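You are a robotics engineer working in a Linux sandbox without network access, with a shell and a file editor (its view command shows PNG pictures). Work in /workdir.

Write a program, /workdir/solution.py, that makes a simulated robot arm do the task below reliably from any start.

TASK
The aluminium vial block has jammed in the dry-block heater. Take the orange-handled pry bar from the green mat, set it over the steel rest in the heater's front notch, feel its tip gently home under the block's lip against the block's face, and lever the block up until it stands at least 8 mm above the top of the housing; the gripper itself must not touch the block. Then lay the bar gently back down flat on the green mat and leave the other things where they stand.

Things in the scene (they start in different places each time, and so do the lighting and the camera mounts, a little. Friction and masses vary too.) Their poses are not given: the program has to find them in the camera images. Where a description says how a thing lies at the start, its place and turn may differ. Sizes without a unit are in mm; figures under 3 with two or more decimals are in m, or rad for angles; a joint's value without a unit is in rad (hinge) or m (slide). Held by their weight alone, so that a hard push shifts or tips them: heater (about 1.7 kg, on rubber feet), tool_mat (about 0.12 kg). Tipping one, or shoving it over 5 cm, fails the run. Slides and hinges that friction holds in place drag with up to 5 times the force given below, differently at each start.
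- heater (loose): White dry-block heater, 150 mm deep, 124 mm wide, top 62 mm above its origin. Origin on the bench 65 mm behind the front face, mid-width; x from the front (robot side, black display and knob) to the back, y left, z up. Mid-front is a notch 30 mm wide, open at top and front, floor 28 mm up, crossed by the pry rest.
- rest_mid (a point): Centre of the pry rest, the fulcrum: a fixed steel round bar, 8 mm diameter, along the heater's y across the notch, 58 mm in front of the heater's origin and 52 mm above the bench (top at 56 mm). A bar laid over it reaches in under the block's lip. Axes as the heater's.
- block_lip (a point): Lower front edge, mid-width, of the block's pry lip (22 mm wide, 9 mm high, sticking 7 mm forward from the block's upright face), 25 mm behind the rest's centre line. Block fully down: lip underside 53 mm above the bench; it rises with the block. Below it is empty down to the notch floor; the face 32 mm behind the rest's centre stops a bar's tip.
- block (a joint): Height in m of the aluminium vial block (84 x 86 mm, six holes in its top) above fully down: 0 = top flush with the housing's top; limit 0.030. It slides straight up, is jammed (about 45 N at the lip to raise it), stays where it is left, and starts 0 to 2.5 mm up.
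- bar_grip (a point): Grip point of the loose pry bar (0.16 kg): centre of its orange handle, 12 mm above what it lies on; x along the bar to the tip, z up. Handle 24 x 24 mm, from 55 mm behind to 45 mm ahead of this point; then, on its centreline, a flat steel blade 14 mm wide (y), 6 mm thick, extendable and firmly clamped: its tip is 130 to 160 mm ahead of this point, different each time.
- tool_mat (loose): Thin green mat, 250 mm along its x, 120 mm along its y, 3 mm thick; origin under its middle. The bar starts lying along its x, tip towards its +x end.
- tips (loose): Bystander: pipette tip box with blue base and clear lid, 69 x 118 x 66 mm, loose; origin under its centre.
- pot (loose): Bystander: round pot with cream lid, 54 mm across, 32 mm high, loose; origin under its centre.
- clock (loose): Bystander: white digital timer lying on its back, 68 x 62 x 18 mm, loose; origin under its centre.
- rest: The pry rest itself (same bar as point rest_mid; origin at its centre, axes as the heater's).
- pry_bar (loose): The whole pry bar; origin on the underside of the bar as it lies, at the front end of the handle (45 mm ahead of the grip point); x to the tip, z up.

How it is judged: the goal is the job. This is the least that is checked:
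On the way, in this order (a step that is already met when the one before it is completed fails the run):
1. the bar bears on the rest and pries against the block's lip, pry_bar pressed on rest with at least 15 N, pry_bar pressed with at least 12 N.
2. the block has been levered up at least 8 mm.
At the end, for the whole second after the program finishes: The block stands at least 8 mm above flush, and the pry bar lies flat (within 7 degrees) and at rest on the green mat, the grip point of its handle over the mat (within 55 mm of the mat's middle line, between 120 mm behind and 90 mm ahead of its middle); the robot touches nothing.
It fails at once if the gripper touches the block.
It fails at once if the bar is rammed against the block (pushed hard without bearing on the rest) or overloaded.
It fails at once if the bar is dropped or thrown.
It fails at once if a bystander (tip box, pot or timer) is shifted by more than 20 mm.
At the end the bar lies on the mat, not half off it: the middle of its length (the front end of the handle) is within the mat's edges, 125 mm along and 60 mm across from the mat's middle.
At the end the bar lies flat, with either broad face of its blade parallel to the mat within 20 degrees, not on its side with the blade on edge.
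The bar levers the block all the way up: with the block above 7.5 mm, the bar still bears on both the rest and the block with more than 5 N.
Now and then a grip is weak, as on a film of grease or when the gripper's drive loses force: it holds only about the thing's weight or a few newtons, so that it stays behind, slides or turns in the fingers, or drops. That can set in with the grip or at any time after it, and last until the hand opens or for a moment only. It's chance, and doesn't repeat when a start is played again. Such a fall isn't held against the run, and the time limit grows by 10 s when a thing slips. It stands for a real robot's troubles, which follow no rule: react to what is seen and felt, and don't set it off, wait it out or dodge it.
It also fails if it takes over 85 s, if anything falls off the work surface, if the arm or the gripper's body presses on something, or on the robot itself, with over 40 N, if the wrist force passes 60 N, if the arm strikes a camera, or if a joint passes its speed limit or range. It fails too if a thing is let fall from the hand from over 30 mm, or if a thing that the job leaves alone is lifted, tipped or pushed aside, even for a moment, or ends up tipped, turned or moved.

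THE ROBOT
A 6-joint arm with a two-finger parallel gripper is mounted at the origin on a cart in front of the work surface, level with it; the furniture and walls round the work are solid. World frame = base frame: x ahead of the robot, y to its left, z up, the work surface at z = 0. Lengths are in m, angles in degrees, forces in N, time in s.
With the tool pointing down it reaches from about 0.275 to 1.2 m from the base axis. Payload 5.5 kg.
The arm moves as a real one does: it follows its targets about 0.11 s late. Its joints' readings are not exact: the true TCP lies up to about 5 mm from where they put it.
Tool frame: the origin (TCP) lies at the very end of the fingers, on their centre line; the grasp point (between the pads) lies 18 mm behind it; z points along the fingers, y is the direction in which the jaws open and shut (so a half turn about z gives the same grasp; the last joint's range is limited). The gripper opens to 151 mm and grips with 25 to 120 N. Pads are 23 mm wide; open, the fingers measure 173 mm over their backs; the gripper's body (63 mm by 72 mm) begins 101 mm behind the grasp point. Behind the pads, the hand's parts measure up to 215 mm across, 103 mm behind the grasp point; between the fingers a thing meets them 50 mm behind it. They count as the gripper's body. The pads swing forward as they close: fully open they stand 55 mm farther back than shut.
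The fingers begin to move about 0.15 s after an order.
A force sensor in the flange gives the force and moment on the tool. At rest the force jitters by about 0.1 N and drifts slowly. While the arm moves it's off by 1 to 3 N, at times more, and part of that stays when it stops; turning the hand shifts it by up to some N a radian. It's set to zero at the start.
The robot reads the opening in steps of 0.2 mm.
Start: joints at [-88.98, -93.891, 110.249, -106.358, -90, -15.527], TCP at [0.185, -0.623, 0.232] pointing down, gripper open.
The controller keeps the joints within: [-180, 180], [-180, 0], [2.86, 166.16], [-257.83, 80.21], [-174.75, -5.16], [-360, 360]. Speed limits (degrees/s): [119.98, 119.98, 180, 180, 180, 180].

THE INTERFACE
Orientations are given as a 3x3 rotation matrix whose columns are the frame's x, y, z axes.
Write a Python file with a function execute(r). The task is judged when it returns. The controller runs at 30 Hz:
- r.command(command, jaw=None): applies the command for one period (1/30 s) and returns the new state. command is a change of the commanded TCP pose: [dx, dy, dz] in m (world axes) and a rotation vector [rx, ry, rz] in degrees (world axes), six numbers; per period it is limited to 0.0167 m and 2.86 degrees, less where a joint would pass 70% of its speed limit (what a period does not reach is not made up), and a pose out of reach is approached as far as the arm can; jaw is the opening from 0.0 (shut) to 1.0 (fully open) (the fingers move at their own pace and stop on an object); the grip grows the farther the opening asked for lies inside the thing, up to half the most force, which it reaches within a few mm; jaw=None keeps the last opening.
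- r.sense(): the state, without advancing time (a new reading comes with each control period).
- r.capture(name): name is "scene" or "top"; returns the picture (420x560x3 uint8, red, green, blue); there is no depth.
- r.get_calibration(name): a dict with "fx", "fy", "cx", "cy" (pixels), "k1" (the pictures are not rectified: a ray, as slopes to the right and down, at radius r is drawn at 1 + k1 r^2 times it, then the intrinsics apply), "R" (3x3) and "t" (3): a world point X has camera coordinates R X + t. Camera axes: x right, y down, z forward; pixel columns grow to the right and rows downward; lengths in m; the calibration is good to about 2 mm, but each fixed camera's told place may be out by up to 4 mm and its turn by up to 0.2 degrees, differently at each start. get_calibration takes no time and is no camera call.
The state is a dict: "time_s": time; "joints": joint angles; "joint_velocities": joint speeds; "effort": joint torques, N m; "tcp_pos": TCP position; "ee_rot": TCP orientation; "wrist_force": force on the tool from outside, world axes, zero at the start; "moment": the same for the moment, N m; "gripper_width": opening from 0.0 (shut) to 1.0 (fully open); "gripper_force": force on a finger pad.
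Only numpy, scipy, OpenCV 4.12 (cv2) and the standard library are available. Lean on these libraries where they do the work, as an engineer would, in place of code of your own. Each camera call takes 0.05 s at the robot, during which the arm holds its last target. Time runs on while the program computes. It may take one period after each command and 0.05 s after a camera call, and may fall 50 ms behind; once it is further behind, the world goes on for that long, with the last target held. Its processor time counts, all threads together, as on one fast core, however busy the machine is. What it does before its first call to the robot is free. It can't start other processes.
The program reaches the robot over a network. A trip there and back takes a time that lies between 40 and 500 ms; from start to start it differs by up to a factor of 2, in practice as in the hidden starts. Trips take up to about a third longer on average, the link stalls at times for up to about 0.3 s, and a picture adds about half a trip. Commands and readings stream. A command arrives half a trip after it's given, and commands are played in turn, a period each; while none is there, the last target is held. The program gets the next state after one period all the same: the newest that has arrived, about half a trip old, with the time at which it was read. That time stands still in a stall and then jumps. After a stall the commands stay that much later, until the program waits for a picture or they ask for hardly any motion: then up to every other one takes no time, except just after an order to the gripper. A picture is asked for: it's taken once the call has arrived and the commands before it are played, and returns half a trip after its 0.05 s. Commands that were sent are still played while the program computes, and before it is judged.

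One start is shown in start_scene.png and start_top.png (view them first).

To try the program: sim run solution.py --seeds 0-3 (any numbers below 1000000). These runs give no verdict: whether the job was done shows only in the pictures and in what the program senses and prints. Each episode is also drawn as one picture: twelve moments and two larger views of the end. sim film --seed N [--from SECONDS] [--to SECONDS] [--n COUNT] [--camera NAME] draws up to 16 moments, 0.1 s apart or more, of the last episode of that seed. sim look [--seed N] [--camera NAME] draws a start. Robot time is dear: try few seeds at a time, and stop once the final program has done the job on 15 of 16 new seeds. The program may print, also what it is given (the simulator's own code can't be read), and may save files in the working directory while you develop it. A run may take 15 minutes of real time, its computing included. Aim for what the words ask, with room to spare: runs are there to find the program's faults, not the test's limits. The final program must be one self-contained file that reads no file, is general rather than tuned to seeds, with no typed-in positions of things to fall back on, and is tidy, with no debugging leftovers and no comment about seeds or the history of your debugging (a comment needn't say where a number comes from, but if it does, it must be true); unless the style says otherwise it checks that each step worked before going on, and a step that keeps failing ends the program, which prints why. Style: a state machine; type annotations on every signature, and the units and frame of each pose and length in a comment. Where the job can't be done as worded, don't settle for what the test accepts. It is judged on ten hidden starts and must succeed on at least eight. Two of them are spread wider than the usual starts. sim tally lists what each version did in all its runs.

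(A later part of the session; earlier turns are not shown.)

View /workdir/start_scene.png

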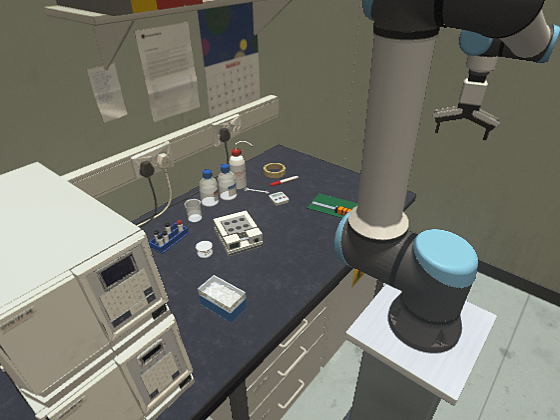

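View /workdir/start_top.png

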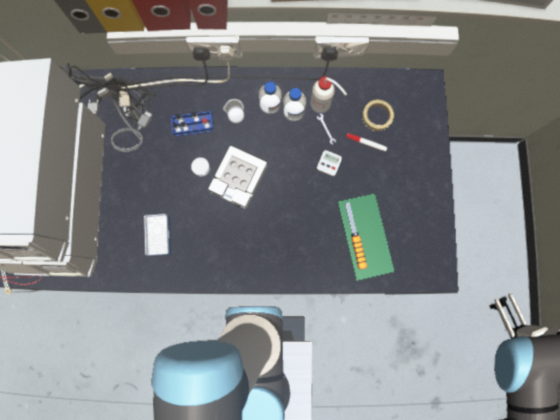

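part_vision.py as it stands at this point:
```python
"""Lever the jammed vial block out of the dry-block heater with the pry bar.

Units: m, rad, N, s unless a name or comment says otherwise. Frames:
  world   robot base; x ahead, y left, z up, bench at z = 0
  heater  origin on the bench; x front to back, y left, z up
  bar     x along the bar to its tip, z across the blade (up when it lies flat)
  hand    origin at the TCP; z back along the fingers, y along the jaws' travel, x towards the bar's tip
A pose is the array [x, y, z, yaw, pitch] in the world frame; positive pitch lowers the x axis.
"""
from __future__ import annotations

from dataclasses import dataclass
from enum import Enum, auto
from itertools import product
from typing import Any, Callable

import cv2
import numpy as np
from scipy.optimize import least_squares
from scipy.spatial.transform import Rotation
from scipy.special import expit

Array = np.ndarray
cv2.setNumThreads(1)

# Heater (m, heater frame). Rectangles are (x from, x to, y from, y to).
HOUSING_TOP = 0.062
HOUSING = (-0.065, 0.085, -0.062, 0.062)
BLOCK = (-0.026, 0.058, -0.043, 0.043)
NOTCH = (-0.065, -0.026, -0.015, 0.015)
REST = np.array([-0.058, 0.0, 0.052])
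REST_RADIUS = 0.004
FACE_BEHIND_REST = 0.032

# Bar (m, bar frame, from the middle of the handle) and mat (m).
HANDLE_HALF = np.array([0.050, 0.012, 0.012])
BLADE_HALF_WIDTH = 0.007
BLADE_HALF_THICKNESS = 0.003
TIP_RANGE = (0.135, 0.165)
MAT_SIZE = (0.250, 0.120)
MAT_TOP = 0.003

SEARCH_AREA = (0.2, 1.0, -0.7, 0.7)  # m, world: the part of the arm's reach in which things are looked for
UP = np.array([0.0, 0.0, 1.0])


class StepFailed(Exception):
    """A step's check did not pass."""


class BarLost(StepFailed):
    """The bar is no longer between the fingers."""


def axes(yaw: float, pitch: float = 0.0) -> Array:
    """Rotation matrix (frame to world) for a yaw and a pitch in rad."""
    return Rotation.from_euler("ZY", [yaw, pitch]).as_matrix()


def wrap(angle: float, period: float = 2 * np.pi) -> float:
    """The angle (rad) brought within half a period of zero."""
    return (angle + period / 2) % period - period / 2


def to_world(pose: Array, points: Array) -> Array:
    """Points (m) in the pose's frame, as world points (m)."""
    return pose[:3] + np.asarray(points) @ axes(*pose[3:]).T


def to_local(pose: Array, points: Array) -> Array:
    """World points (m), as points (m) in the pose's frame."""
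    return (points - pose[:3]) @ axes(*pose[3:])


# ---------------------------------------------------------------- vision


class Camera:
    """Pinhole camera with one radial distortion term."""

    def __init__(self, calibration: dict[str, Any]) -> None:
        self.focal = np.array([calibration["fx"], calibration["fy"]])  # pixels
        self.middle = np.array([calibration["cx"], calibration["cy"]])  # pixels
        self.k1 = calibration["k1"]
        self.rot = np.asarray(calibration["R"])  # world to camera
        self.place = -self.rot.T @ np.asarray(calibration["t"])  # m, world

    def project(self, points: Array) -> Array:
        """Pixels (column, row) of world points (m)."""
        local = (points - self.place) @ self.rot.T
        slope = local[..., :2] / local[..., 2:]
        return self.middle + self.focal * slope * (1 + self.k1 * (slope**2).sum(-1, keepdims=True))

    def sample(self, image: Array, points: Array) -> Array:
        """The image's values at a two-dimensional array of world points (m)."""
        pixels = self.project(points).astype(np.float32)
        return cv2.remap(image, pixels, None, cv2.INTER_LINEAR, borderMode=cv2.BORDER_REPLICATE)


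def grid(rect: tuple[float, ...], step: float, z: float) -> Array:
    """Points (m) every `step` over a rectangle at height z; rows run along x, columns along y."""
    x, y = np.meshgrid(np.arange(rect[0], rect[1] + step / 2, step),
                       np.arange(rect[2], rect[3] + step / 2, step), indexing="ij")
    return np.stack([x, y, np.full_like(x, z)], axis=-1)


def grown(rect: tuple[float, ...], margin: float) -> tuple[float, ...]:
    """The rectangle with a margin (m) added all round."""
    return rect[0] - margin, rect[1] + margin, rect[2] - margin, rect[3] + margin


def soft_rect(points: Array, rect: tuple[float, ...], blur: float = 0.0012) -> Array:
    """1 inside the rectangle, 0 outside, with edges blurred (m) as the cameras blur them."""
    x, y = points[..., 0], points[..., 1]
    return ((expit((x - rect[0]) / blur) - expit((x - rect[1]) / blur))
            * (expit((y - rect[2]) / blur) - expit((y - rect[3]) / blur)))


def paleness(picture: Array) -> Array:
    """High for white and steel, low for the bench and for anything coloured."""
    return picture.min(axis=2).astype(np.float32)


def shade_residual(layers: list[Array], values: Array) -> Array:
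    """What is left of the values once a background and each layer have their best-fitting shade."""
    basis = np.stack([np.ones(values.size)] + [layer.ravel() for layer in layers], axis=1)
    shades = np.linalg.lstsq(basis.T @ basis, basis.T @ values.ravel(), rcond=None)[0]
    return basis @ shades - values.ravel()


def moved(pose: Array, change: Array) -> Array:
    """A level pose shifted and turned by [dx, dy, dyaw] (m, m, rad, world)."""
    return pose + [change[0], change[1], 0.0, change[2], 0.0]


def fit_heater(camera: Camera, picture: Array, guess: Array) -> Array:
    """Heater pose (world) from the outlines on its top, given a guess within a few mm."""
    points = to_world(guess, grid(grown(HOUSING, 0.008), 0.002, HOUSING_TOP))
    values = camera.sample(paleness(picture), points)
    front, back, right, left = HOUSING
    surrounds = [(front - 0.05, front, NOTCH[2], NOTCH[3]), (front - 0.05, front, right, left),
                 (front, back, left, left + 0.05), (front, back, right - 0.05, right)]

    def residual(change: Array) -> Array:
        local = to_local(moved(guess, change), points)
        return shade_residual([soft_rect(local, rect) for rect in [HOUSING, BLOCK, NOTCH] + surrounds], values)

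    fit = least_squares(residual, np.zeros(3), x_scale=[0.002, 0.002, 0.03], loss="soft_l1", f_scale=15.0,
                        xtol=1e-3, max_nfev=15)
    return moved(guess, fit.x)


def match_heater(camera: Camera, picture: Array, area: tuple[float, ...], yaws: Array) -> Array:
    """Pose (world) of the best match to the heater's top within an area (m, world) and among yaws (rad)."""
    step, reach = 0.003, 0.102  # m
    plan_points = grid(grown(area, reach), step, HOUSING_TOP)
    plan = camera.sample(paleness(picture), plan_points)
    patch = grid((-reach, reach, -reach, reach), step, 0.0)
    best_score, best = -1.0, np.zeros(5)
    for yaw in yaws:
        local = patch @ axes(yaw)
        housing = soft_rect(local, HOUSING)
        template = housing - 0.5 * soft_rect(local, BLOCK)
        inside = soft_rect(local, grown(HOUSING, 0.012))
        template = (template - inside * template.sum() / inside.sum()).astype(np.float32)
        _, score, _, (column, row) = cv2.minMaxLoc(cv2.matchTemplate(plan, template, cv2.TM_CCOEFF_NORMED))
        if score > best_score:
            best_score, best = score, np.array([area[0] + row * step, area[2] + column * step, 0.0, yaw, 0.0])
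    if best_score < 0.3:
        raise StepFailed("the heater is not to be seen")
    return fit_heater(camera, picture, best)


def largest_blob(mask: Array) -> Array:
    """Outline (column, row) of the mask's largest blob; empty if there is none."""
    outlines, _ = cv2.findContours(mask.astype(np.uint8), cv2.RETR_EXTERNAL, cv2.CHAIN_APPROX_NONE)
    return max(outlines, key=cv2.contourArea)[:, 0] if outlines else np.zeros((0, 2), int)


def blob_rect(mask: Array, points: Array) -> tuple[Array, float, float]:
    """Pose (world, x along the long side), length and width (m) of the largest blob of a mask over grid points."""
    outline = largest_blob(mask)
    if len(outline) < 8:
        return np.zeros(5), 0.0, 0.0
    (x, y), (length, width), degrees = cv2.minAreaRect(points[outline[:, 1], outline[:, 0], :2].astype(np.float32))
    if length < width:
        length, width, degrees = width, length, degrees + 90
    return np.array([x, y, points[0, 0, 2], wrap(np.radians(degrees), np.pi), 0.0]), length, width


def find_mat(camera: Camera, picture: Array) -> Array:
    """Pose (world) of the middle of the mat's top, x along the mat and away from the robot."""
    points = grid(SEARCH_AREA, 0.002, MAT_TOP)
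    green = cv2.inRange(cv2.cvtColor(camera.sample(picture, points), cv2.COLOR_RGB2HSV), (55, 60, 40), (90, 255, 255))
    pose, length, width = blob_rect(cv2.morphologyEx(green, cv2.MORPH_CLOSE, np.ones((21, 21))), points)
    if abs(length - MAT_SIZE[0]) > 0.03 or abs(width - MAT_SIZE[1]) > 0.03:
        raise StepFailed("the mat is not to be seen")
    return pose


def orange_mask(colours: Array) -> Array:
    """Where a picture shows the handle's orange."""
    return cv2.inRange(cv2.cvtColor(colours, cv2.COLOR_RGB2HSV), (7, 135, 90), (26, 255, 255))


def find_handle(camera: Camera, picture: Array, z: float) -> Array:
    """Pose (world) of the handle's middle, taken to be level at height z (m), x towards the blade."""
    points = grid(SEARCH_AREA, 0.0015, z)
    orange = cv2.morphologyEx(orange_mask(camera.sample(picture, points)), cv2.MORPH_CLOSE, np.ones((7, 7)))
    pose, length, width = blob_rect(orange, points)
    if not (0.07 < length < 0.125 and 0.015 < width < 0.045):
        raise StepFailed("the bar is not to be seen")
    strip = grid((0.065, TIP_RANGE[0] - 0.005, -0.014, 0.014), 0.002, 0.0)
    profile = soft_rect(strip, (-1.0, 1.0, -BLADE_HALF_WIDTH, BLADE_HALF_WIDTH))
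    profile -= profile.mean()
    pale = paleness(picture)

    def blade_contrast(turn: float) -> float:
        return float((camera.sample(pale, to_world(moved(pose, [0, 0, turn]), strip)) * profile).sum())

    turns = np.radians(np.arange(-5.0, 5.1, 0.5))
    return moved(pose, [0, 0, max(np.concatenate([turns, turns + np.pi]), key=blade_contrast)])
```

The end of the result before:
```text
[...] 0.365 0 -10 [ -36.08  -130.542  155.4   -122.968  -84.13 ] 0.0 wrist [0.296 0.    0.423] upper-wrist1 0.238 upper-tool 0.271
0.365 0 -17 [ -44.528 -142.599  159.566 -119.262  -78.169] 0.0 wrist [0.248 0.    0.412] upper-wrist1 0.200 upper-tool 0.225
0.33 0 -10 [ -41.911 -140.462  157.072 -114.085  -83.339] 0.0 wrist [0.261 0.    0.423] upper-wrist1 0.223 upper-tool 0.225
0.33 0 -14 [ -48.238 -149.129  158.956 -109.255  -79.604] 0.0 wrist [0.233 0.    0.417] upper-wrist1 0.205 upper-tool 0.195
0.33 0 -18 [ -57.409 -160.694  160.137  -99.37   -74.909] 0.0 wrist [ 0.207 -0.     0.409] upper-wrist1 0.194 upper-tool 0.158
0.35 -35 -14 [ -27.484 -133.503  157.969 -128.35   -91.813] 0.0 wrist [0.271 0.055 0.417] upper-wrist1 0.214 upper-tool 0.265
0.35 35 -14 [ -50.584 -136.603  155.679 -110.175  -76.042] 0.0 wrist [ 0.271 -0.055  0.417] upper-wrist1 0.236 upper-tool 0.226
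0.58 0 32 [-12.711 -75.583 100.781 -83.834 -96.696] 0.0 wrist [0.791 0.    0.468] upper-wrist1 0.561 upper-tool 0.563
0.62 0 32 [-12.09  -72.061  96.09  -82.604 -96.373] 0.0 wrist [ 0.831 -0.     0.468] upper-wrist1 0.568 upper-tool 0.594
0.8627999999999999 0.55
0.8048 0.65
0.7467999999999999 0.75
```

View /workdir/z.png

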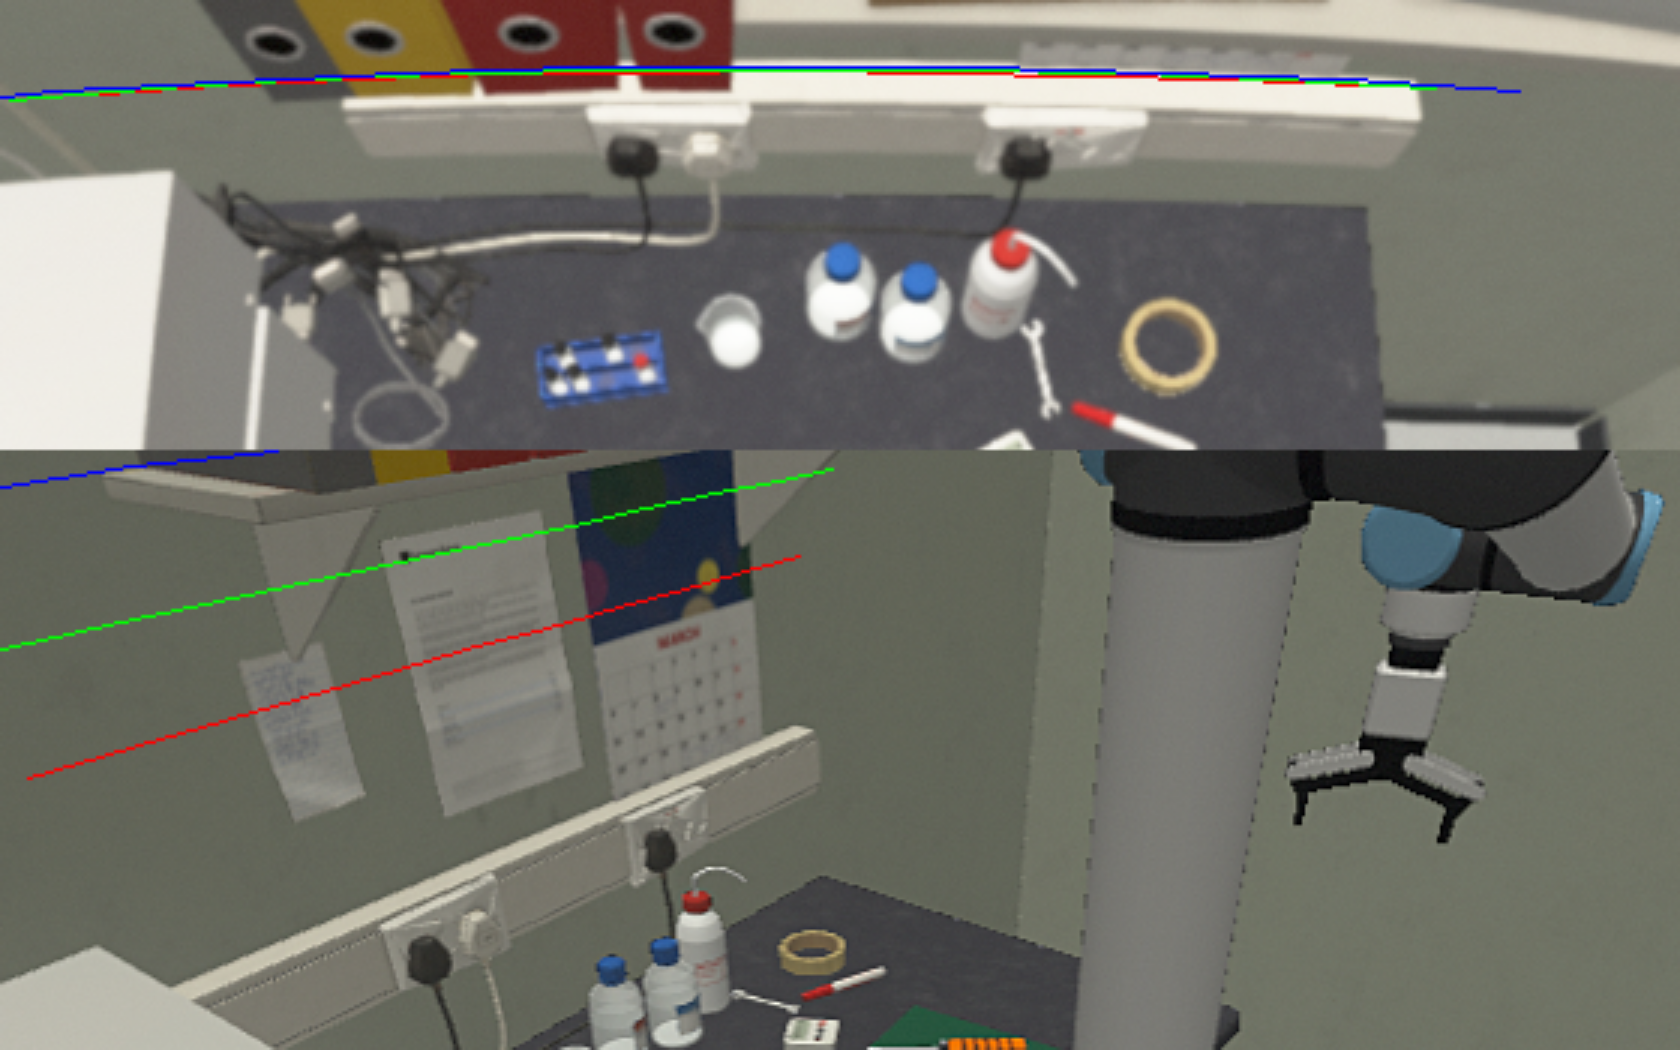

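```bash
cd /workdir; python3 - <<'E'
s=open('part_vision.py').read()
s=s.replace("from dataclasses import dataclass\n","from collections import Counter, deque\n")
s=s.replace('''        housing = soft_rect(local, HOUSING)
        template = housing - 0.5 * soft_rect(local, BLOCK)
''','''        template = soft_rect(local, HOUSING) - 0.5 * soft_rect(local, BLOCK)
''')
s=s.replace('''def shade_residual''','''def shade_residual''')
open('part_vision.py','w').write(s)
E
cat > part_rest.py <<'E'


def orange_outline(camera: Camera, picture: Array, places: Array) -> Array:
    """Pixels (column, row) round the largest orange blob near the given world points (m)."""
    near = np.zeros(picture.shape[:2], np.uint8)
    cv2.polylines(near, [camera.project(places).astype(np.int32)], False, 255, 56)
    return largest_blob(cv2.morphologyEx(orange_mask(picture) & near, cv2.MORPH_CLOSE, np.ones((5, 5))))


def hull_shape(pixels: Array) -> tuple[Array, float]:
    """Centre and elongation (four numbers, pixels) and area (pixels) of the points' convex hull."""
    m = cv2.moments(cv2.convexHull(pixels.astype(np.float32)))
    area = max(m["m00"], 1.0)
    elongation = np.array([m["mu20"] - m["mu02"], 2 * m["mu11"]]) / area**1.5
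    return np.array([m["m10"] / area, m["m01"] / area, *elongation]), area


def find_raised_handle(views: list[tuple[Camera, Array]], level: Array) -> Array:
    """Pose (world) of a handle that may lean on something, given its pose as seen from above at bench level."""
    sight = views[0][0].place - level[:3]
    places = level[:3] + np.outer([0.0, 0.1], sight / sight[2])
    outlines = [orange_outline(camera, picture, places) for camera, picture in views]
    if min(map(len, outlines)) < 8:
        return level
    seen = [hull_shape(outline) for outline in outlines]
    corners = np.array(list(product((-1, 1), repeat=3))) * HANDLE_HALF
    scale = np.array([0.01, 0.01, 0.01, 0.1, 0.1])

    def shapes(x: Array) -> list[tuple[Array, float]]:
        return [hull_shape(camera.project(to_world(level + (x - 1) * scale, corners))) for camera, _ in views]

    def residual(x: Array) -> Array:
        return np.concatenate([model[0] - real[0] for model, real in zip(shapes(x), seen)])

    fit = least_squares(residual, np.ones(5), diff_step=0.02, max_nfev=20)
    pose = level + (fit.x - 1) * scale
    in_full_view = all(real[1] > 0.65 * model[1] for model, real in zip(shapes(fit.x), seen))
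    return pose if in_full_view and pose[2] > RAISED else level


def find_tip(camera: Camera, pale: Array, guess: Array) -> tuple[Array, float]:
    """Where the blade's end shows in the plane of a guessed pose of its top edge (m, world), and a score up to 1."""
    step, reach = 0.00075, 0.03  # m
    template = soft_rect(grid(TIP_PATCH, step, 0.0), (-1.0, 0.0, -BLADE_HALF_WIDTH, BLADE_HALF_WIDTH))
    plan = camera.sample(pale, to_world(guess, grid(grown(TIP_PATCH, reach), step, 0.0)))
    match = cv2.matchTemplate(plan, template.astype(np.float32), cv2.TM_CCOEFF)
    column, row = cv2.minMaxLoc(match)[3]
    found = plan[row:row + template.shape[0], column:column + template.shape[1]]
    score = cv2.matchTemplate(found, template.astype(np.float32), cv2.TM_CCOEFF_NORMED)[0, 0]
    return to_world(guess, [row * step - reach, column * step - reach, 0.0]), float(score)


def triangulate(first: Camera, a: Array, second: Camera, b: Array) -> tuple[Array, float]:
    """The point (m, world) on the first camera's ray through a nearest the second's through b, and their gap (m)."""
    rays = np.column_stack([a - first.place, second.place - b])
    along = np.linalg.lstsq(rays, second.place - first.place, rcond=None)[0]
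    return first.place + along[0] * rays[:, 0], float(np.linalg.norm(first.place + rays @ along - second.place))


def block_top(camera: Camera, pale: Array, heater: Array, rise: float) -> Array:
    """Plan view of the block's top, taken to have risen by `rise` (m)."""
    return camera.sample(pale, to_world(heater, grid(grown(BLOCK, -0.004), 0.002, HOUSING_TOP + rise)))


def measure_rise(camera: Camera, picture: Array, heater: Array, first_view: Array) -> float | None:
    """How far (m) the block has risen since its first plan view was taken; None if it is hidden."""
    heater, pale = fit_heater(camera, picture, heater), paleness(picture)
    rises = np.arange(0.0, 0.022, 0.0005)
    scores = [cv2.matchTemplate(block_top(camera, pale, heater, rise), first_view, cv2.TM_CCOEFF_NORMED)[0, 0]
              for rise in rises]
    return float(rises[np.argmax(scores)]) if max(scores) > 0.8 else None


def hidden_share(camera: Camera, points: Array, tcp: Array) -> float:
    """Share of world points (m) that the upright hand and wrist at a TCP position (m, world) hide from a camera."""
    sight = camera.place - points
    heights = tcp[2] + np.arange(0.04, 0.5, 0.02)
    passing = points + (heights[:, None] - points[:, 2])[..., None] * sight / sight[:, 2:]
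    return float((np.linalg.norm(passing[..., :2] - tcp[:2], axis=-1).min(axis=0) < 0.07).mean())


# ---------------------------------------------------------------- motion

PERIOD = 1 / 30
FULL_OPENING = 0.151  # m
OPEN = 0.060  # m, leaves room for the cameras' error on both sides of the handle
HELD_OPENING = (0.015, 0.028)  # m, with the handle between the pads
FIRM_GRIP = 25.0  # N on a pad
DELAY = 0.35  # s, typical time from a command to the reading of its effect
WRIST_HEIGHT = 0.40  # m, from the TCP back to the wrist's centre
WRIST_MIN_RADIUS = 0.235  # m from the base axis; nearer in, the arm folds against itself
TOOL_YAW_RANGE = np.radians([-300.0, 240.0])  # world; keeps the last joint within its range


def max_lean_back(pose: Array) -> float:
    """The lowest pitch (rad) that the hand may take at this position (m, world)."""
    return -float(np.arcsin(np.clip((np.hypot(*pose[:2]) - WRIST_MIN_RADIUS) / WRIST_HEIGHT, 0.0, 0.5)))


class Arm:
    """Streams hand poses (world) to the robot and watches the grip."""

    def __init__(self, robot: Any) -> None:
        self.robot = robot
        self.state = robot.sense()
        tool_x = self.state["ee_rot"][:, 0]
        self.pose = np.array([*self.state["tcp_pos"], np.arctan2(tool_x[1], tool_x[0]), 0.0])  # commanded
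        self.half_turns = 0  # the hand frame's yaw less the tool frame's, in half turns
        self.jaw = OPEN  # m, commanded
        self.holding = False
        self.forces: deque[Array] = deque([self.state["wrist_force"]], maxlen=3)

    def opening(self) -> float:
        """Measured opening (m)."""
        return self.state["gripper_width"] * FULL_OPENING

    def force(self) -> Array:
        """Smoothed force on the tool (N, world), including the sensor's offset."""
        return np.mean(self.forces, axis=0)

    def measured_axes(self) -> Array:
        """Measured rotation of the hand frame (hand to world)."""
        sign = (-1) ** (self.half_turns % 2)
        return self.state["ee_rot"] * [sign, -sign, -1]

    def send(self, shift: Array, turn: Array) -> None:
        """One period: shift (m, world) and turn (rotation vector in degrees, world) the target."""
        self.state = self.robot.command([*shift, *turn], self.jaw / FULL_OPENING)
        self.forces.append(self.state["wrist_force"])
        if self.holding and self.opening() < HELD_OPENING[0]:
            self.holding = False
            raise BarLost("the bar slipped out of the fingers")

    def step(self, pose: Array) -> None:
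        """One period with a new target pose (world)."""
        shift = pose[:3] - self.pose[:3]
        turn = Rotation.from_matrix(axes(*pose[3:]) @ axes(*self.pose[3:]).T).as_rotvec(degrees=True)
        self.pose = pose.copy()
        self.send(shift, turn)

    def wait(self, seconds: float, until: Callable[[], bool] = lambda: False) -> bool:
        """Hold the target for a time, or until a condition holds; returns whether it does."""
        for _ in range(round(seconds / PERIOD)):
            if until():
                return True
            self.step(self.pose)
        return until()

    def pose_error(self) -> tuple[Array, Array]:
        """Commanded less measured position (m, world) and orientation (rotation vector in degrees, world)."""
        turn = Rotation.from_matrix(axes(*self.pose[3:]) @ self.measured_axes().T)
        return self.pose[:3] - self.state["tcp_pos"], turn.as_rotvec(degrees=True)

    def arrived(self) -> bool:
        """Whether the hand has reached its target."""
        shift, turn = self.pose_error()
        return bool(np.linalg.norm(shift) < 0.0005 and np.linalg.norm(turn) < 0.2)

    def settle(self) -> None:
        """Wait in free space for the hand to arrive, and make up any motion that the controller cut short."""
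        if not self.wait(1.5, self.arrived):
            shift, turn = self.pose_error()
            for _ in range(15):
                self.send(shift / 15, turn / 15)
            if not self.wait(1.5, self.arrived):
                raise StepFailed("the hand did not reach its target")

    def move(self, target: Array, speed: float, turn_rate: float = 0.85) -> None:
        """Move smoothly to a pose (world), curving round the base, at mean speeds in m/s and rad/s."""
        start, end = (np.array([np.hypot(p[0], p[1]), np.arctan2(p[1], p[0]), *p[2:]]) for p in (self.pose, target))
        change = end - start
        seconds = max(0.3, np.linalg.norm(target[:3] - self.pose[:3]) / speed, np.linalg.norm(change[3:]) / turn_rate,
                      abs(change[1]) / 0.7, abs(change[3] - change[1]) / 1.2)  # the last two: base and last joint
        count = int(np.ceil(seconds / PERIOD))
        for share in (1 - np.cos(np.pi * np.arange(1, count + 1) / count)) / 2:
            radius, bearing, *others = start + share * change
            self.step(np.array([radius * np.cos(bearing), radius * np.sin(bearing), *others]))

    def shift(self, vector: Array, speed: float) -> None:
        """Move by a vector (m, world) at a mean speed in m/s."""
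        self.move(self.pose + [*vector, 0.0, 0.0], speed)

    def resting_force(self) -> Array:
        """Mean force reading (N, world) once the hand has come to rest."""
        self.wait(1.0, self.arrived)
        readings = []
        for _ in range(6):
            self.step(self.pose)
            readings.append(self.state["wrist_force"])
        return np.mean(readings, axis=0)

    def feel(self, direction: Array, distance: float, lead: float, threshold: float) -> Array | None:
        """Creep along a unit vector (world) until resisted by `threshold` (N); the TCP (m, world) there, or None.

        The target never runs more than `lead` (m) ahead of the last reading, which bounds the
        contact force however late the readings come.
        """
        baseline, start = self.resting_force(), self.pose.copy()
        speed, sent = lead / DELAY, 0.0
        for _ in range(round((3 * distance / speed + 2.0) / PERIOD)):
            reached = (self.state["tcp_pos"] - start[:3]) @ direction
            if (baseline - self.force()) @ direction > threshold:
                return self.state["tcp_pos"]
            if reached > distance:
                break
            sent = max(sent, min(sent + speed * PERIOD, reached + lead))
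            self.step(start + [*(sent * direction), 0.0, 0.0])
        return None

    def face(self, yaws: list[float]) -> None:
        """Rename the upright hand's frame by half turns to suit a coming series of yaws (rad, world)."""
        tool_yaw = self.pose[3] - self.half_turns * np.pi

        def cost(half_turns: int) -> float:
            tool_yaws = np.array(yaws) - half_turns * np.pi
            beyond = np.abs(tool_yaws - np.clip(tool_yaws, *TOOL_YAW_RANGE)).max()
            return abs(tool_yaws[0] - tool_yaw) + 100 * beyond

        self.half_turns = min(range(-3, 4), key=cost)
        self.pose[3] = tool_yaw + self.half_turns * np.pi

    def ramp_jaw(self, opening: float, seconds: float) -> None:
        """Bring the commanded opening to a value (m) gradually."""
        for self.jaw in np.linspace(self.jaw, opening, round(seconds / PERIOD)):
            self.step(self.pose)

    def release(self) -> None:
        """Open the fingers gently."""
        self.holding = False
        if self.jaw < OPEN:
            self.jaw = HELD_OPENING[0]
            self.ramp_jaw(OPEN, 0.4)
        if not self.wait(2.0, lambda: self.opening() > OPEN - 0.015):
            raise StepFailed("the fingers did not open")

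    def grips_firmly(self) -> bool:
        """Whether the pads press on something as wide as the handle."""
        return self.state["gripper_force"] > FIRM_GRIP and HELD_OPENING[0] < self.opening() < HELD_OPENING[1]

    def grip(self) -> None:
        """Close gently on the handle, once more if the first grip is not firm."""
        for _ in range(2):
            self.release()
            self.ramp_jaw(HELD_OPENING[0], 0.6)
            self.jaw = 0.0
            if self.wait(1.2, self.grips_firmly):
                self.holding = True
                return
        raise StepFailed("the fingers found no firm grip on the handle")


# ---------------------------------------------------------------- the job

GRASP = np.array([0.018, 0.0, -0.0075])  # m, bar frame: TCP from the handle's middle, near the balance point
CARRY_HEIGHT = 0.10  # m, world: clears the raised block and the bystanders
TIP_BEYOND_CONTACT = 0.004  # m: the tip shows this much farther out in the pictures than it is felt

ENTRY_PITCH = np.radians(32.0)  # steep enough for the tip to pass under the lip
STROKE_END = np.radians(-11.0)
STROKE_LIMIT = np.radians(-15.0)
PRY_RATE = np.radians(9.0)  # rad/s
WIND_UP = np.radians(4.0)  # how far the hand runs ahead of the bar under load
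# Depths: m along the bar from the rest to the tip.
TOUCH_DEPTH = 0.016  # over the rest, short of the lip
FACE_DEPTH = (FACE_BEHIND_REST - (REST_RADIUS + 2 * BLADE_HALF_THICKNESS) * np.sin(ENTRY_PITCH)) / np.cos(ENTRY_PITCH)
PRY_DEPTH = FACE_DEPTH - 0.002  # leaves the tip room to swing up without scraping the face
LEVEL_RISE = 0.008  # m: the block's rise from a typical start once the bar is level
LEVER = 0.026  # m of rise per rad of the bar
RISE_GOAL = 0.0095  # m; rises count from the block's start, which is flush or above
RISE_ENOUGH = 0.0085  # m
BEARING_LOAD = 6.0  # N across the bar at the hand: the bar is prying
MAX_LOAD = 45.0  # N at the hand
MAX_FAILURES = 3


def lip_pitch(rise: float) -> float:
    """Pitch (rad) at which a bar on the rest meets the lip of a block that has risen by `rise` (m)."""
    return (LEVEL_RISE - rise) / LEVER


class State(Enum):
    SURVEY = auto()
    PICK = auto()
    INSPECT = auto()
    SEAT = auto()
    PRY = auto()
    REGRIP = auto()
    WITHDRAW = auto()
    LAY = auto()
    DONE = auto()


# Where the job goes on when a step fails with the bar still in the hand.
FALLBACK = {State.INSPECT: State.LAY, State.SEAT: State.WITHDRAW, State.PRY: State.WITHDRAW,
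            State.REGRIP: State.WITHDRAW, State.WITHDRAW: State.INSPECT, State.LAY: State.LAY}


class Job:
    """The state machine: each state's method does its step, checks it and names the next state."""

    def __init__(self, robot: Any) -> None:
        self.robot = robot
        self.arm = Arm(robot)
        self.top = Camera(robot.get_calibration("top"))
        self.scene = Camera(robot.get_calibration("scene"))
        self.park = self.arm.pose[:3].copy()  # m, world: out of both cameras' way
        self.failures: Counter[State] = Counter()
        # Poses in the world frame as the top camera sees it; the first survey fills them in.
        self.heater = self.mat = self.handle = np.zeros(5)
        self.block_at_start: Array | None = None  # plan view from the scene camera
        self.backdrops: list[Array] = []  # paleness of both pictures without the arm
        self.tip_ahead = float(np.mean(TIP_RANGE))  # m, bar frame, from the handle's middle
        self.rise = 0.0  # m, of the block
        self.seen_offset = np.zeros(3)  # m, world: the cameras' positions less the arm's
        self.tip = np.zeros(3)  # m, hand frame: middle of the blade's end
        self.sag = 0.0  # m: how far the bar may hang below its place in the fingers
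        self.grasp_is_good = False
        self.bar_was_laid = True
        self.rest = np.zeros(3)  # m, world as the arm feels it
        self.creep = 0.0  # m along the bar, added to the depth while prying
        self.stroke_end = STROKE_END
        self.level_force = self.entry_force = np.zeros(3)  # N, world: unloaded readings at pitch 0 and ENTRY_PITCH

    def run(self) -> None:
        """Step through the states until the job is done or a step keeps failing."""
        steps = {State.SURVEY: self.survey, State.PICK: self.pick, State.INSPECT: self.inspect, State.SEAT: self.seat,
                 State.PRY: self.pry, State.REGRIP: self.regrip, State.WITHDRAW: self.withdraw, State.LAY: self.lay}
        state = State.SURVEY
        visits: Counter[State] = Counter()
        while state is not State.DONE:
            visits[state] += 1
            try:
                state = steps[state]()
            except StepFailed as failure:
                self.failures[state] += 1
                print(f"{self.arm.state['time_s']:.1f} s: {state.name} failed: {failure}")
                if self.failures[state] >= MAX_FAILURES:
                    print(f"Giving up: {state.name} keeps failing.")
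                    return
                self.grasp_is_good = False
                state = FALLBACK.get(state, State.SURVEY) if self.arm.holding else State.SURVEY
            if state is State.PICK and visits[state] > MAX_FAILURES:
                print("Giving up: after several tries the block is not up with the bar back on the mat.")
                return
        print(f"Done: the block has risen {self.rise * 1000:.1f} mm and the bar lies on the mat.")

    # ------------------------------------------------------------ states

    def survey(self) -> State:
        """With the empty hand out of the way, find everything and see what is left to do."""
        first = self.block_at_start is None
        if not first:
            self.arm.release()
            self.arm.shift(0.09 * axes(*self.arm.pose[3:])[:, 2], 0.15)
            self.arm.move(np.array([*self.park, self.arm.pose[3], 0.0]), 0.4)
            self.arm.settle()
        above, oblique = self.robot.capture("top"), self.robot.capture("scene")
        self.backdrops = [paleness(above), paleness(oblique)]
        self.heater = match_heater(self.top, above, SEARCH_AREA, np.radians(np.arange(-80, 81, 8)))
        self.mat = find_mat(self.top, above)
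        self.handle = find_handle(self.top, above, MAT_TOP + HANDLE_HALF[2])
        if first:
            self.learn_start(oblique)
        elif not self.bar_was_laid:
            self.handle = find_raised_handle([(self.top, above), (self.scene, oblique)], self.handle)
        self.update_rise(oblique)
        on_mat = self.handle[2] < RAISED and np.all(np.abs(to_local(self.mat, self.handle[:3])[:2]) < [0.07, 0.03])
        along_mat = abs(wrap(self.handle[3] - self.mat[3], np.pi)) < 0.3
        return State.DONE if self.rise >= RISE_ENOUGH and on_mat and along_mat else State.PICK

    def pick(self) -> State:
        """Grip the handle from above, near the bar's balance point."""
        # Yaws are counted so that the tip swings over the middle of the bench on its way to the heater.
        inward = -np.sign(self.handle[1]) * np.pi / 2
        yaw = inward + wrap(self.handle[3] - inward)
        grasp = np.array([*(to_world(self.handle, GRASP) - self.seen_offset * [1, 1, 0]), yaw, self.handle[4]])
        grasp[4] = max(grasp[4], max_lean_back(grasp))
        self.bar_was_laid = False
        self.arm.face([yaw, self.heater[3], self.mat[3]])
        self.arm.move(np.array([*to_world(grasp, 0.11 * UP), *grasp[3:]]), 0.4)
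        self.arm.settle()
        self.arm.move(grasp, 0.1)
        self.arm.wait(1.0, self.arm.arrived)
        self.arm.grip()
        self.grasp_is_good = True
        return State.WITHDRAW if self.handle[2] > RAISED else State.INSPECT

    def inspect(self) -> State:
        """Hold the bar level where both cameras see its tip, and measure where it lies in the hand."""
        self.sag = 0.04
        self.tip = np.array([self.tip_ahead, 0.0, 0.0]) - GRASP
        lowest = min(self.arm.pose[2], to_world(self.arm.pose, self.tip)[2])
        self.arm.shift(UP * max(CARRY_HEIGHT - lowest, 0.0), 0.1)
        self.arm.move(self.viewing_pose(), 0.18)
        self.arm.settle()
        pictures = [self.robot.capture("top"), self.robot.capture("scene")]
        self.level_force = self.arm.resting_force()
        self.update_rise(pictures[1])
        error = self.tip_error(pictures)
        self.sag = abs(error[2])
        if self.rise >= RISE_ENOUGH:
            return State.LAY
        if not (self.grasp_is_good and self.arm.grips_firmly() and np.all(np.abs(error) < [0.022, 0.02, 0.009])):
            raise StepFailed("the bar must be gripped afresh")
        # The cameras' error along the bar counts twice: once where the bar was gripped and once here.
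        camera_share = np.clip(error[0] / 2, -0.005, 0.005)
        self.tip[0] += error[0] - camera_share - TIP_BEYOND_CONTACT
        self.seen_offset = axes(self.arm.pose[3]) @ [camera_share, error[1], error[2]]
        return State.SEAT

    def seat(self) -> State:
        """Feel the blade down onto the rest, then along it until the tip meets the block's face."""
        along, _, across = axes(self.heater[3], ENTRY_PITCH).T
        self.rest = to_world(self.heater, REST) - self.seen_offset
        self.creep, self.stroke_end = 0.0, STROKE_END
        gap = 0.007  # m above the rest
        start = self.hand_pose(ENTRY_PITCH, TOUCH_DEPTH, gap)
        self.arm.move(start + [0.0, 0.0, 0.03, 0.0, 0.0], 0.18, turn_rate=0.5)
        self.arm.move(start, 0.04)
        self.entry_force = self.arm.resting_force()

        touch = self.arm.feel(-across, 2 * gap + 0.001, lead=0.002, threshold=2.0)
        if touch is None:
            raise StepFailed("the blade did not meet the rest")
        high = gap + (touch - start[:3]) @ across + 0.0006  # the grip gives by about 0.6 mm
        if high > gap - 0.0015:
            raise StepFailed("the blade landed on something above the rest")
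        self.rest += high * across

        short = 0.006  # m before the face
        start = self.hand_pose(ENTRY_PITCH, FACE_DEPTH - short)
        self.arm.move(start, 0.012)
        touch = self.arm.feel(along, 2 * short + 0.002, lead=0.0009, threshold=2.5)
        if touch is None:
            raise StepFailed("the tip did not meet the block's face")
        deep = (touch - start[:3]) @ along - short
        if deep < 0.001 - short:
            raise StepFailed("the tip was stopped short of the block's face")
        self.rest += deep * along
        self.arm.move(self.prying_pose(ENTRY_PITCH), 0.01)
        return State.PRY

    def pry(self) -> State:
        """Lever the block up, look how far it came, and take the load off the bar."""
        held = self.lever()
        self.update_rise(self.robot.capture("scene"))
        if not held:
            return State.REGRIP
        if self.rise < RISE_GOAL:
            self.stroke_end -= (RISE_GOAL + 0.001 - self.rise) / LEVER
            return State.PRY if self.stroke_end >= max(STROKE_LIMIT, max_lean_back(self.arm.pose)) else State.REGRIP
        self.swing_to(lip_pitch(self.rise) + np.radians(12.0))
        return State.WITHDRAW

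    def regrip(self) -> State:
        """The fingers have slid on the handle: take it again while the bar stays wedged between rest and lip."""
        self.failures[State.PRY] += 1
        print(f"{self.arm.state['time_s']:.1f} s: the grip gave way with the block {self.rise * 1000:.1f} mm up")
        if self.failures[State.PRY] > MAX_FAILURES:
            raise StepFailed("the grip keeps giving way")
        self.arm.release()
        self.swing_to(lip_pitch(self.rise))
        self.arm.wait(1.0, self.arm.arrived)
        self.arm.grip()
        self.stroke_end = STROKE_END
        return State.PRY

    def withdraw(self) -> State:
        """Draw the tip back from under the lip."""
        self.arm.shift(axes(self.arm.pose[3], max(self.arm.pose[4], 0.0)) @ [-0.022, 0.0, 0.003], 0.03)
        return State.INSPECT

    def lay(self) -> State:
        """Lower the bar onto the middle of the mat until it is felt to lie there, and let go."""
        place = to_world(self.mat, [-0.03, 0.0, HANDLE_HALF[2] + GRASP[2]]) - self.seen_offset * [1, 1, 0]
        self.arm.move(np.array([*place[:2], CARRY_HEIGHT, self.mat[3], 0.0]), 0.18)
        gap = 0.007  # m above the mat
        extra = max(self.sag - 0.004, 0.0)
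        self.arm.move(np.array([*(place + (gap + extra) * UP), self.mat[3], 0.0]), 0.07)
        # A bar that hangs askew is pressed level in the fingers on the way down.
        touch = self.arm.feel(-UP, extra, lead=0.0025, threshold=15.0) if extra > 0.002 else None
        if touch is None:
            touch = self.arm.feel(-UP, 2.5 * gap, lead=0.0012, threshold=4.0)
        if touch is None:
            raise StepFailed("the bar did not meet the mat")
        self.arm.move(np.array([*touch, *self.arm.pose[3:]]), 0.02)
        self.arm.release()
        self.bar_was_laid = True
        return State.SURVEY

    # ------------------------------------------------------------ seeing

    def learn_start(self, oblique: Array) -> None:
        """Line the scene camera up with the top one on the heater; note the block's look and the blade's length."""
        x, y, _, yaw, _ = self.heater
        seen = match_heater(self.scene, oblique, grown((x, x, y, y), 0.03), np.array([yaw]))
        self.scene.place = self.scene.place + self.heater[:3] - seen[:3]
        self.block_at_start = block_top(self.scene, self.backdrops[1], fit_heater(self.scene, oblique, self.heater), 0.0)
        guess = np.array([*to_world(self.handle, [self.tip_ahead, 0.0, BLADE_HALF_THICKNESS]), *self.handle[3:]])
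        tip, score = find_tip(self.top, self.backdrops[0], guess)
        if score > 0.7:
            self.tip_ahead = float(np.clip(to_local(self.handle, tip)[0], *TIP_RANGE))

    def update_rise(self, oblique: Array) -> None:
        """Take the block's rise from a scene picture, unless the block is hidden in it."""
        rise = measure_rise(self.scene, oblique, self.heater, self.block_at_start)
        if rise is not None:
            self.rise = rise

    def viewing_pose(self) -> Array:
        """Level hand pose (world) near the heater, with the tip in both cameras' sight against a dark backdrop."""
        blade = self.tip + grid((TIP_PATCH[0] - 0.008, 0.0, 0.0, 0.0), 0.011, 0.0)[:, 0]
        patch = self.tip + grid(grown(TIP_PATCH, 0.016), 0.006, 0.0)
        block = to_world(self.heater, grid(BLOCK, 0.042, HOUSING_TOP).reshape(-1, 3))
        bench = [np.median(camera.sample(backdrop, to_world(self.heater, grid(grown(HOUSING, 0.15), 0.02, 0.0))))
                 for camera, backdrop in zip((self.top, self.scene), self.backdrops)]

        def cost(pose: Array) -> float:
            turn = axes(pose[3]).T
            total = abs(pose[1] - self.heater[1]) + 0.5 * abs(pose[1] - self.arm.pose[1])
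            total += abs(pose[3] - self.heater[3]) + 0.2 * hidden_share(self.scene, block, pose[:3])
            for camera, backdrop, dark in zip((self.top, self.scene), self.backdrops, bench):
                total += 5 * hidden_share(camera, pose[:3] + blade @ turn, pose[:3])
                total += 10 * (camera.sample(backdrop, pose[:3] + patch @ turn) > dark + 45).mean()
            return total

        # The hand hides least when it stands nearly under the top camera.
        xs, ys = self.top.place[0] + np.array([0.02, 0.06]), self.top.place[1] + np.arange(-0.12, 0.27, 0.035)
        yaws = {self.heater[3], float(np.clip(self.heater[3], -0.25, 0.25))}
        return min((np.array([x, y, CARRY_HEIGHT, yaw, 0.0]) for x, y, yaw in product(xs, ys, yaws)), key=cost)

    def tip_error(self, pictures: list[Array]) -> Array:
        """Seen less expected position of the held bar's tip (m, hand frame), from a top and a scene picture."""
        guess = np.array([*to_world(self.arm.pose, self.tip + BLADE_HALF_THICKNESS * UP), *self.arm.pose[3:]])
        (a, a_score), (b, b_score) = (
            find_tip(camera, np.maximum(paleness(picture) - backdrop, 0), guess)
            for camera, picture, backdrop in zip((self.top, self.scene), pictures, self.backdrops))
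        tip, gap = triangulate(self.top, a, self.scene, b)
        if min(a_score, b_score) < 0.7 or gap > 0.006:
            raise StepFailed("the tip is not where the hand should hold it")
        return to_local(guess, tip)

    # ------------------------------------------------------------ levering

    def hand_pose(self, pitch: float, depth: float, gap: float = 0.0) -> Array:
        """Hand pose (world) with the blade at a pitch (rad), `gap` (m) above the rest and `depth` (m) past it."""
        tip = np.array([depth, 0.0, REST_RADIUS + BLADE_HALF_THICKNESS + gap])  # m, bar axes, from the rest
        return np.array([*(self.rest + axes(self.heater[3], pitch) @ (tip - self.tip)), self.heater[3], pitch])

    def prying_pose(self, pitch: float) -> Array:
        """Hand pose (world) at a pitch (rad) as the blade rolls on the rest."""
        return self.hand_pose(pitch, PRY_DEPTH + self.creep + REST_RADIUS * max(lip_pitch(0.0) - pitch, 0.0))

    def swing_to(self, pitch: float) -> None:
        """Swing the hand about the rest to a pitch (rad)."""
        start = self.arm.pose[4]
        count = max(10, round(abs(pitch - start) / (2 * PRY_RATE * PERIOD)))
        for share in (1 - np.cos(np.pi * np.arange(1, count + 1) / count)) / 2:
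            self.arm.step(self.prying_pose(start + share * (pitch - start)))

    def lever(self) -> bool:
        """Press the handle down to the stroke's end; returns whether the grip carried the load all the way."""
        end = max(self.stroke_end, max_lean_back(self.prying_pose(self.stroke_end)))
        pitch, peak, dwell = self.arm.pose[4], 0.0, 0.0
        while dwell < DELAY:
            hand = self.arm.measured_axes()
            seen_pitch = -np.arcsin(hand[2, 0])
            unloaded = self.level_force + (self.entry_force - self.level_force) * seen_pitch / ENTRY_PITCH
            load = (self.arm.force() - unloaded) @ hand  # N, hand frame
            push, press = -load[0], load[2]
            peak = max(peak, press)
            if np.linalg.norm(load) > MAX_LOAD:
                self.swing_to(min(pitch + np.radians(12.0), ENTRY_PITCH))
                raise StepFailed("the block takes too much force")
            if press > BEARING_LOAD:
                self.rise = max(self.rise, LEVEL_RISE - LEVER * (seen_pitch + WIND_UP))
            elif peak > 2 * BEARING_LOAD or seen_pitch < lip_pitch(self.rise) - 2.5 * WIND_UP:
                return False
            # A push of half the pressing force keeps the tip home and the heater's back feet down.
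            self.creep = np.clip(self.creep + 0.00012 * (0.5 * press - push) * PERIOD, -0.002, 0.001)
            dwell += PERIOD * (pitch <= end or pitch < seen_pitch - np.radians(20.0))
            pitch = max(min(end, pitch), pitch - PRY_RATE * PERIOD)
            self.arm.step(self.prying_pose(pitch))
        return True


def execute(r: Any) -> None:
    """Entry point: do the job with robot r."""
    Job(r).run()
E
python3 - <<'E'
s=open('/workdir/part_vision.py').read()
s=s.replace("MAT_TOP = 0.003\n","MAT_TOP = 0.003\nTIP_PATCH = (-0.036, 0.015, -0.018, 0.018)  # m, bar frame, from the tip: what is matched in a picture\nRAISED = 0.025  # m, world: a handle whose middle is higher than this lies on something other than mat or bench\n")
r=open('/workdir/part_rest.py').read()
r=r.replace("dwell += PERIOD * (pitch <= end or pitch < seen_pitch - np.radians(20.0))","dwell += PERIOD * (pitch <= end)")
open('/workdir/solution.py','w').write(s+r)
E
cat > dev_tail.py <<'E'

np.set_printoptions(precision=4,suppress=True)
def _wrap(name):
    f=getattr(Job,name)
    def g(self,*a):
        if name in('survey','pick','inspect','seat','pry','regrip','withdraw','lay'):
            self.robot.mark(name); self.robot.phase=name; self.robot.t0=len(self.robot.log); self.robot.seen[name]+=1
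        o=f(self,*a)
        if name=='tip_error': print('   tip err',o*1000,'at',self.arm.pose,'L',self.tip_ahead)
        if name=='update_rise': print('   rise',self.rise)
        if name=='lever': print('   lever',o,self.rise,'creep',self.creep)
        if name=='survey': print('   ',self.heater,self.mat,self.handle)
        if name=='seat': print('   rest err',1000*(self.rest-to_world(self.heater,REST)+self.seen_offset)@axes(self.heater[3],ENTRY_PITCH))
        return o
    setattr(Job,name,g)
for n in 'survey pick inspect seat pry regrip withdraw lay tip_error update_rise lever'.split(): _wrap(n)
class Faulty(Rec):
    """Test rig: overrides the jaw order to imitate a loose grip."""
    phase='';t0=0;on=None;used=False
    def command(s,c,jaw=None):
        if FAULT and not s.used and s.phase==FAULT[0] and s.seen[s.phase]==FAULT[1] and len(s.log)-s.t0>=FAULT[2]*30:
            s.used=True;s.on=len(s.log);s.mark('FAULT')
        if s.on is not None:
            if jaw*151>26 or len(s.log)-s.on>FAULT[4]*30: s.on=None
            else: jaw=FAULT[3]/151
        return Rec.command(s,c,jaw)
def execute(r):
    r=Faulty(r); r.seen=Counter()
    try: Job(r).run()
    finally: r.save()
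E
cat > mk.sh <<'E'
(cat solution.py rec.py; echo "FAULT=${1:-None}"; cat dev_tail.py) > ${2:-dev.py}
E
sh mk.sh; sim run dev.py --seeds 2-5
```

```text
seed 2: stopped at 85.00 s: out of time (85.0 s, 1.09 s of it while the program computed)
  peaks (forces smoothed over 0.04 s; joint_speed as a share of its limit): {'wrist_N': 19.61, 'joint_speed': 0.53}
  printed:
    0.0 survey
       rise 0.0
        [ 0.5873 -0.117   0.     -0.6586  0.    ] [0.5083 0.2159 0.003  0.2783 0.    ] [0.5295 0.2385 0.015  3.4558 0.    ]
    1.2 pick
    8.7 inspect
       rise 0.0
       tip err [0.7425 4.486  0.0921] at [ 0.3683  0.1463  0.1    -0.25    0.    ] L 0.15225000000000005
    14.2 seat
    22.1 s: SEAT failed: the blade did not meet the rest
    22.1 withdraw
    22.9 inspect
       rise 0.0
       tip err [ 0.0095  3.9521 18.2272] at [ 0.3683  0.1463  0.1    -0.25    0.    ] L 0.15225000000000005
    25.9 s: INSPECT failed: the bar must be gripped afresh
    25.9 lay
    50.2 survey
       rise 0.0
        [ 0.5913 -0.1201  0.     -0.6604  0.    ] [0.5069 0.2156 0.003  0.2752 0.    ] [0.4667 0.205  0.015  0.276  0.    ]
    56.8 pick
    64.1 inspect
       rise 0.0
       tip err [-3.849   4.3067  1.2732] at [ 0.3683  0.1463  0.1    -0.25    0.    ] L 0.15225000000000005
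    67.3 seat
    75.1 s: SEAT failed: the blade did not meet the rest
    75.1 withdraw
    75.8 inspect
       rise 0.0
       tip err [-5.009   4.2836 25.6475] at [ 0.3683  0.1463  0.1    -0.25    0.    ] L 0.15225000000000005
    78.8 s: INSPECT failed: the bar must be gripped afresh
    78.9 lay
    /workdir/data/run_1799222029.901.pkl
seed 3: stopped at 85.00 s: out of time (85.0 s, 0.8 s of it while the program computed)
  peaks (forces smoothed over 0.04 s; joint_speed as a share of its limit): {'wrist_N': 25.69, 'joint_speed': 0.54}
  printed:
    0.0 survey
       rise 0.0
        [ 0.6775 -0.0175  0.     -0.319   0.    ] [0.5041 0.3444 0.003  0.1974 0.    ] [0.4911 0.3614 0.015  3.1315 0.    ]
    1.0 pick
    8.4 inspect
       rise 0.0
       tip err [-7.3072  0.1376 -1.9446] at [ 0.3838  0.0407  0.1    -0.25    0.    ] L 0.15750000000000006
    14.0 seat
    21.2 s: SEAT failed: the blade did not meet the rest
    21.2 withdraw
    21.9 inspect
       rise 0.0
       tip err [-8.4601  0.2668 17.1502] at [ 0.3838  0.0407  0.1    -0.25    0.    ] L 0.15750000000000006
    24.4 s: INSPECT failed: the bar must be gripped afresh
    24.4 lay
    48.5 s: LAY failed: the bar did not meet the mat
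    48.5 lay
    71.2 s: LAY failed: the bar did not meet the mat
    71.2 lay
    77.8 survey
       rise 0.0
        [ 0.6796 -0.0181  0.     -0.32    0.    ] [0.5037 0.3443 0.003  0.1974 0.    ] [0.4526 0.3327 0.015  0.1997 0.    ]
    84.6 pick
    /workdir/data/run_1799222029.197.pkl
seed 4: stopped at 85.00 s: out of time (85.0 s, 0.45 s of it while the program computed)
  peaks (forces smoothed over 0.04 s; joint_speed as a share of its limit): {'wrist_N': 26.63, 'joint_speed': 0.46}
  printed:
    0.0 survey
       rise 0.0
        [ 0.6626 -0.0642  0.     -0.1598  0.    ] [ 0.5942  0.3019  0.003  -0.1992  0.    ] [0.6182 0.273  0.015  2.8841 0.    ]
    1.2 pick
    8.8 inspect
       rise 0.0
       tip err [-14.1016   4.7194  -1.6924] at [ 0.3853  0.1173  0.1    -0.1598  0.    ] L 0.15000000000000005
    15.2 seat
    23.1 s: SEAT failed: the blade did not meet the rest
    23.1 withdraw
    23.9 inspect
       rise 0.0
       tip err [-15.0306   5.2114  17.3407] at [ 0.3853  0.1173  0.1    -0.1598  0.    ] L 0.15000000000000005
    27.2 s: INSPECT failed: the bar must be gripped afresh
    27.2 lay
    52.1 s: LAY failed: the bar did not meet the mat
    52.1 lay
    75.6 s: LAY failed: the bar did not meet the mat
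    75.6 lay
    83.0 survey
    /workdir/data/run_1799222035.609.pkl
seed 5: ran (51.79 s, 0.77 s of it while the program computed)
  peaks (forces smoothed over 0.04 s; joint_speed as a share of its limit): {'wrist_N': 16.06, 'joint_speed': 0.52}
  printed:
    0.0 survey
       rise 0.0
        [0.676  0.0713 0.     0.6981 0.    ] [ 0.5624  0.2158  0.003  -0.0303  0.    ] [0.5669 0.1969 0.015  3.3067 0.    ]
    1.4 pick
    8.9 inspect
       rise 0.0
       tip err [ 0.0091  3.742  -0.1413] at [ 0.3581 -0.1277  0.1     0.6981  0.    ] L 0.14175
    15.9 seat
       rest err [-2.4986  0.      0.5086]
    24.6 pry
       lever True 0.010759827172701016 creep -0.0002659665288079943
       rise 0.0115
    31.1 withdraw
    31.9 inspect
       rise 0.011
       tip err [ 0.0091  3.742  -0.1413] at [ 0.3581 -0.1277  0.1     0.6981  0.    ] L 0.14175
    35.4 lay
    43.4 survey
       rise 0.011
        [0.6761 0.0715 0.     0.6986 0.    ] [ 0.5624  0.2154  0.003  -0.0349  0.    ] [ 0.5143  0.218   0.015  -0.0333  0.    ]
    Done: the block has risen 11.0 mm and the bar lies on the mat.
    /workdir/data/run_1799221991.409.pkl
seed 2 drawn, picture: /workdir/pics/film_10_2.png
seed 3 drawn, picture: /workdir/pics/film_10_3.png
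seed 4 drawn, picture: /workdir/pics/film_10_4.png
seed 5 drawn, picture: /workdir/pics/film_10_5.png
4 run
```

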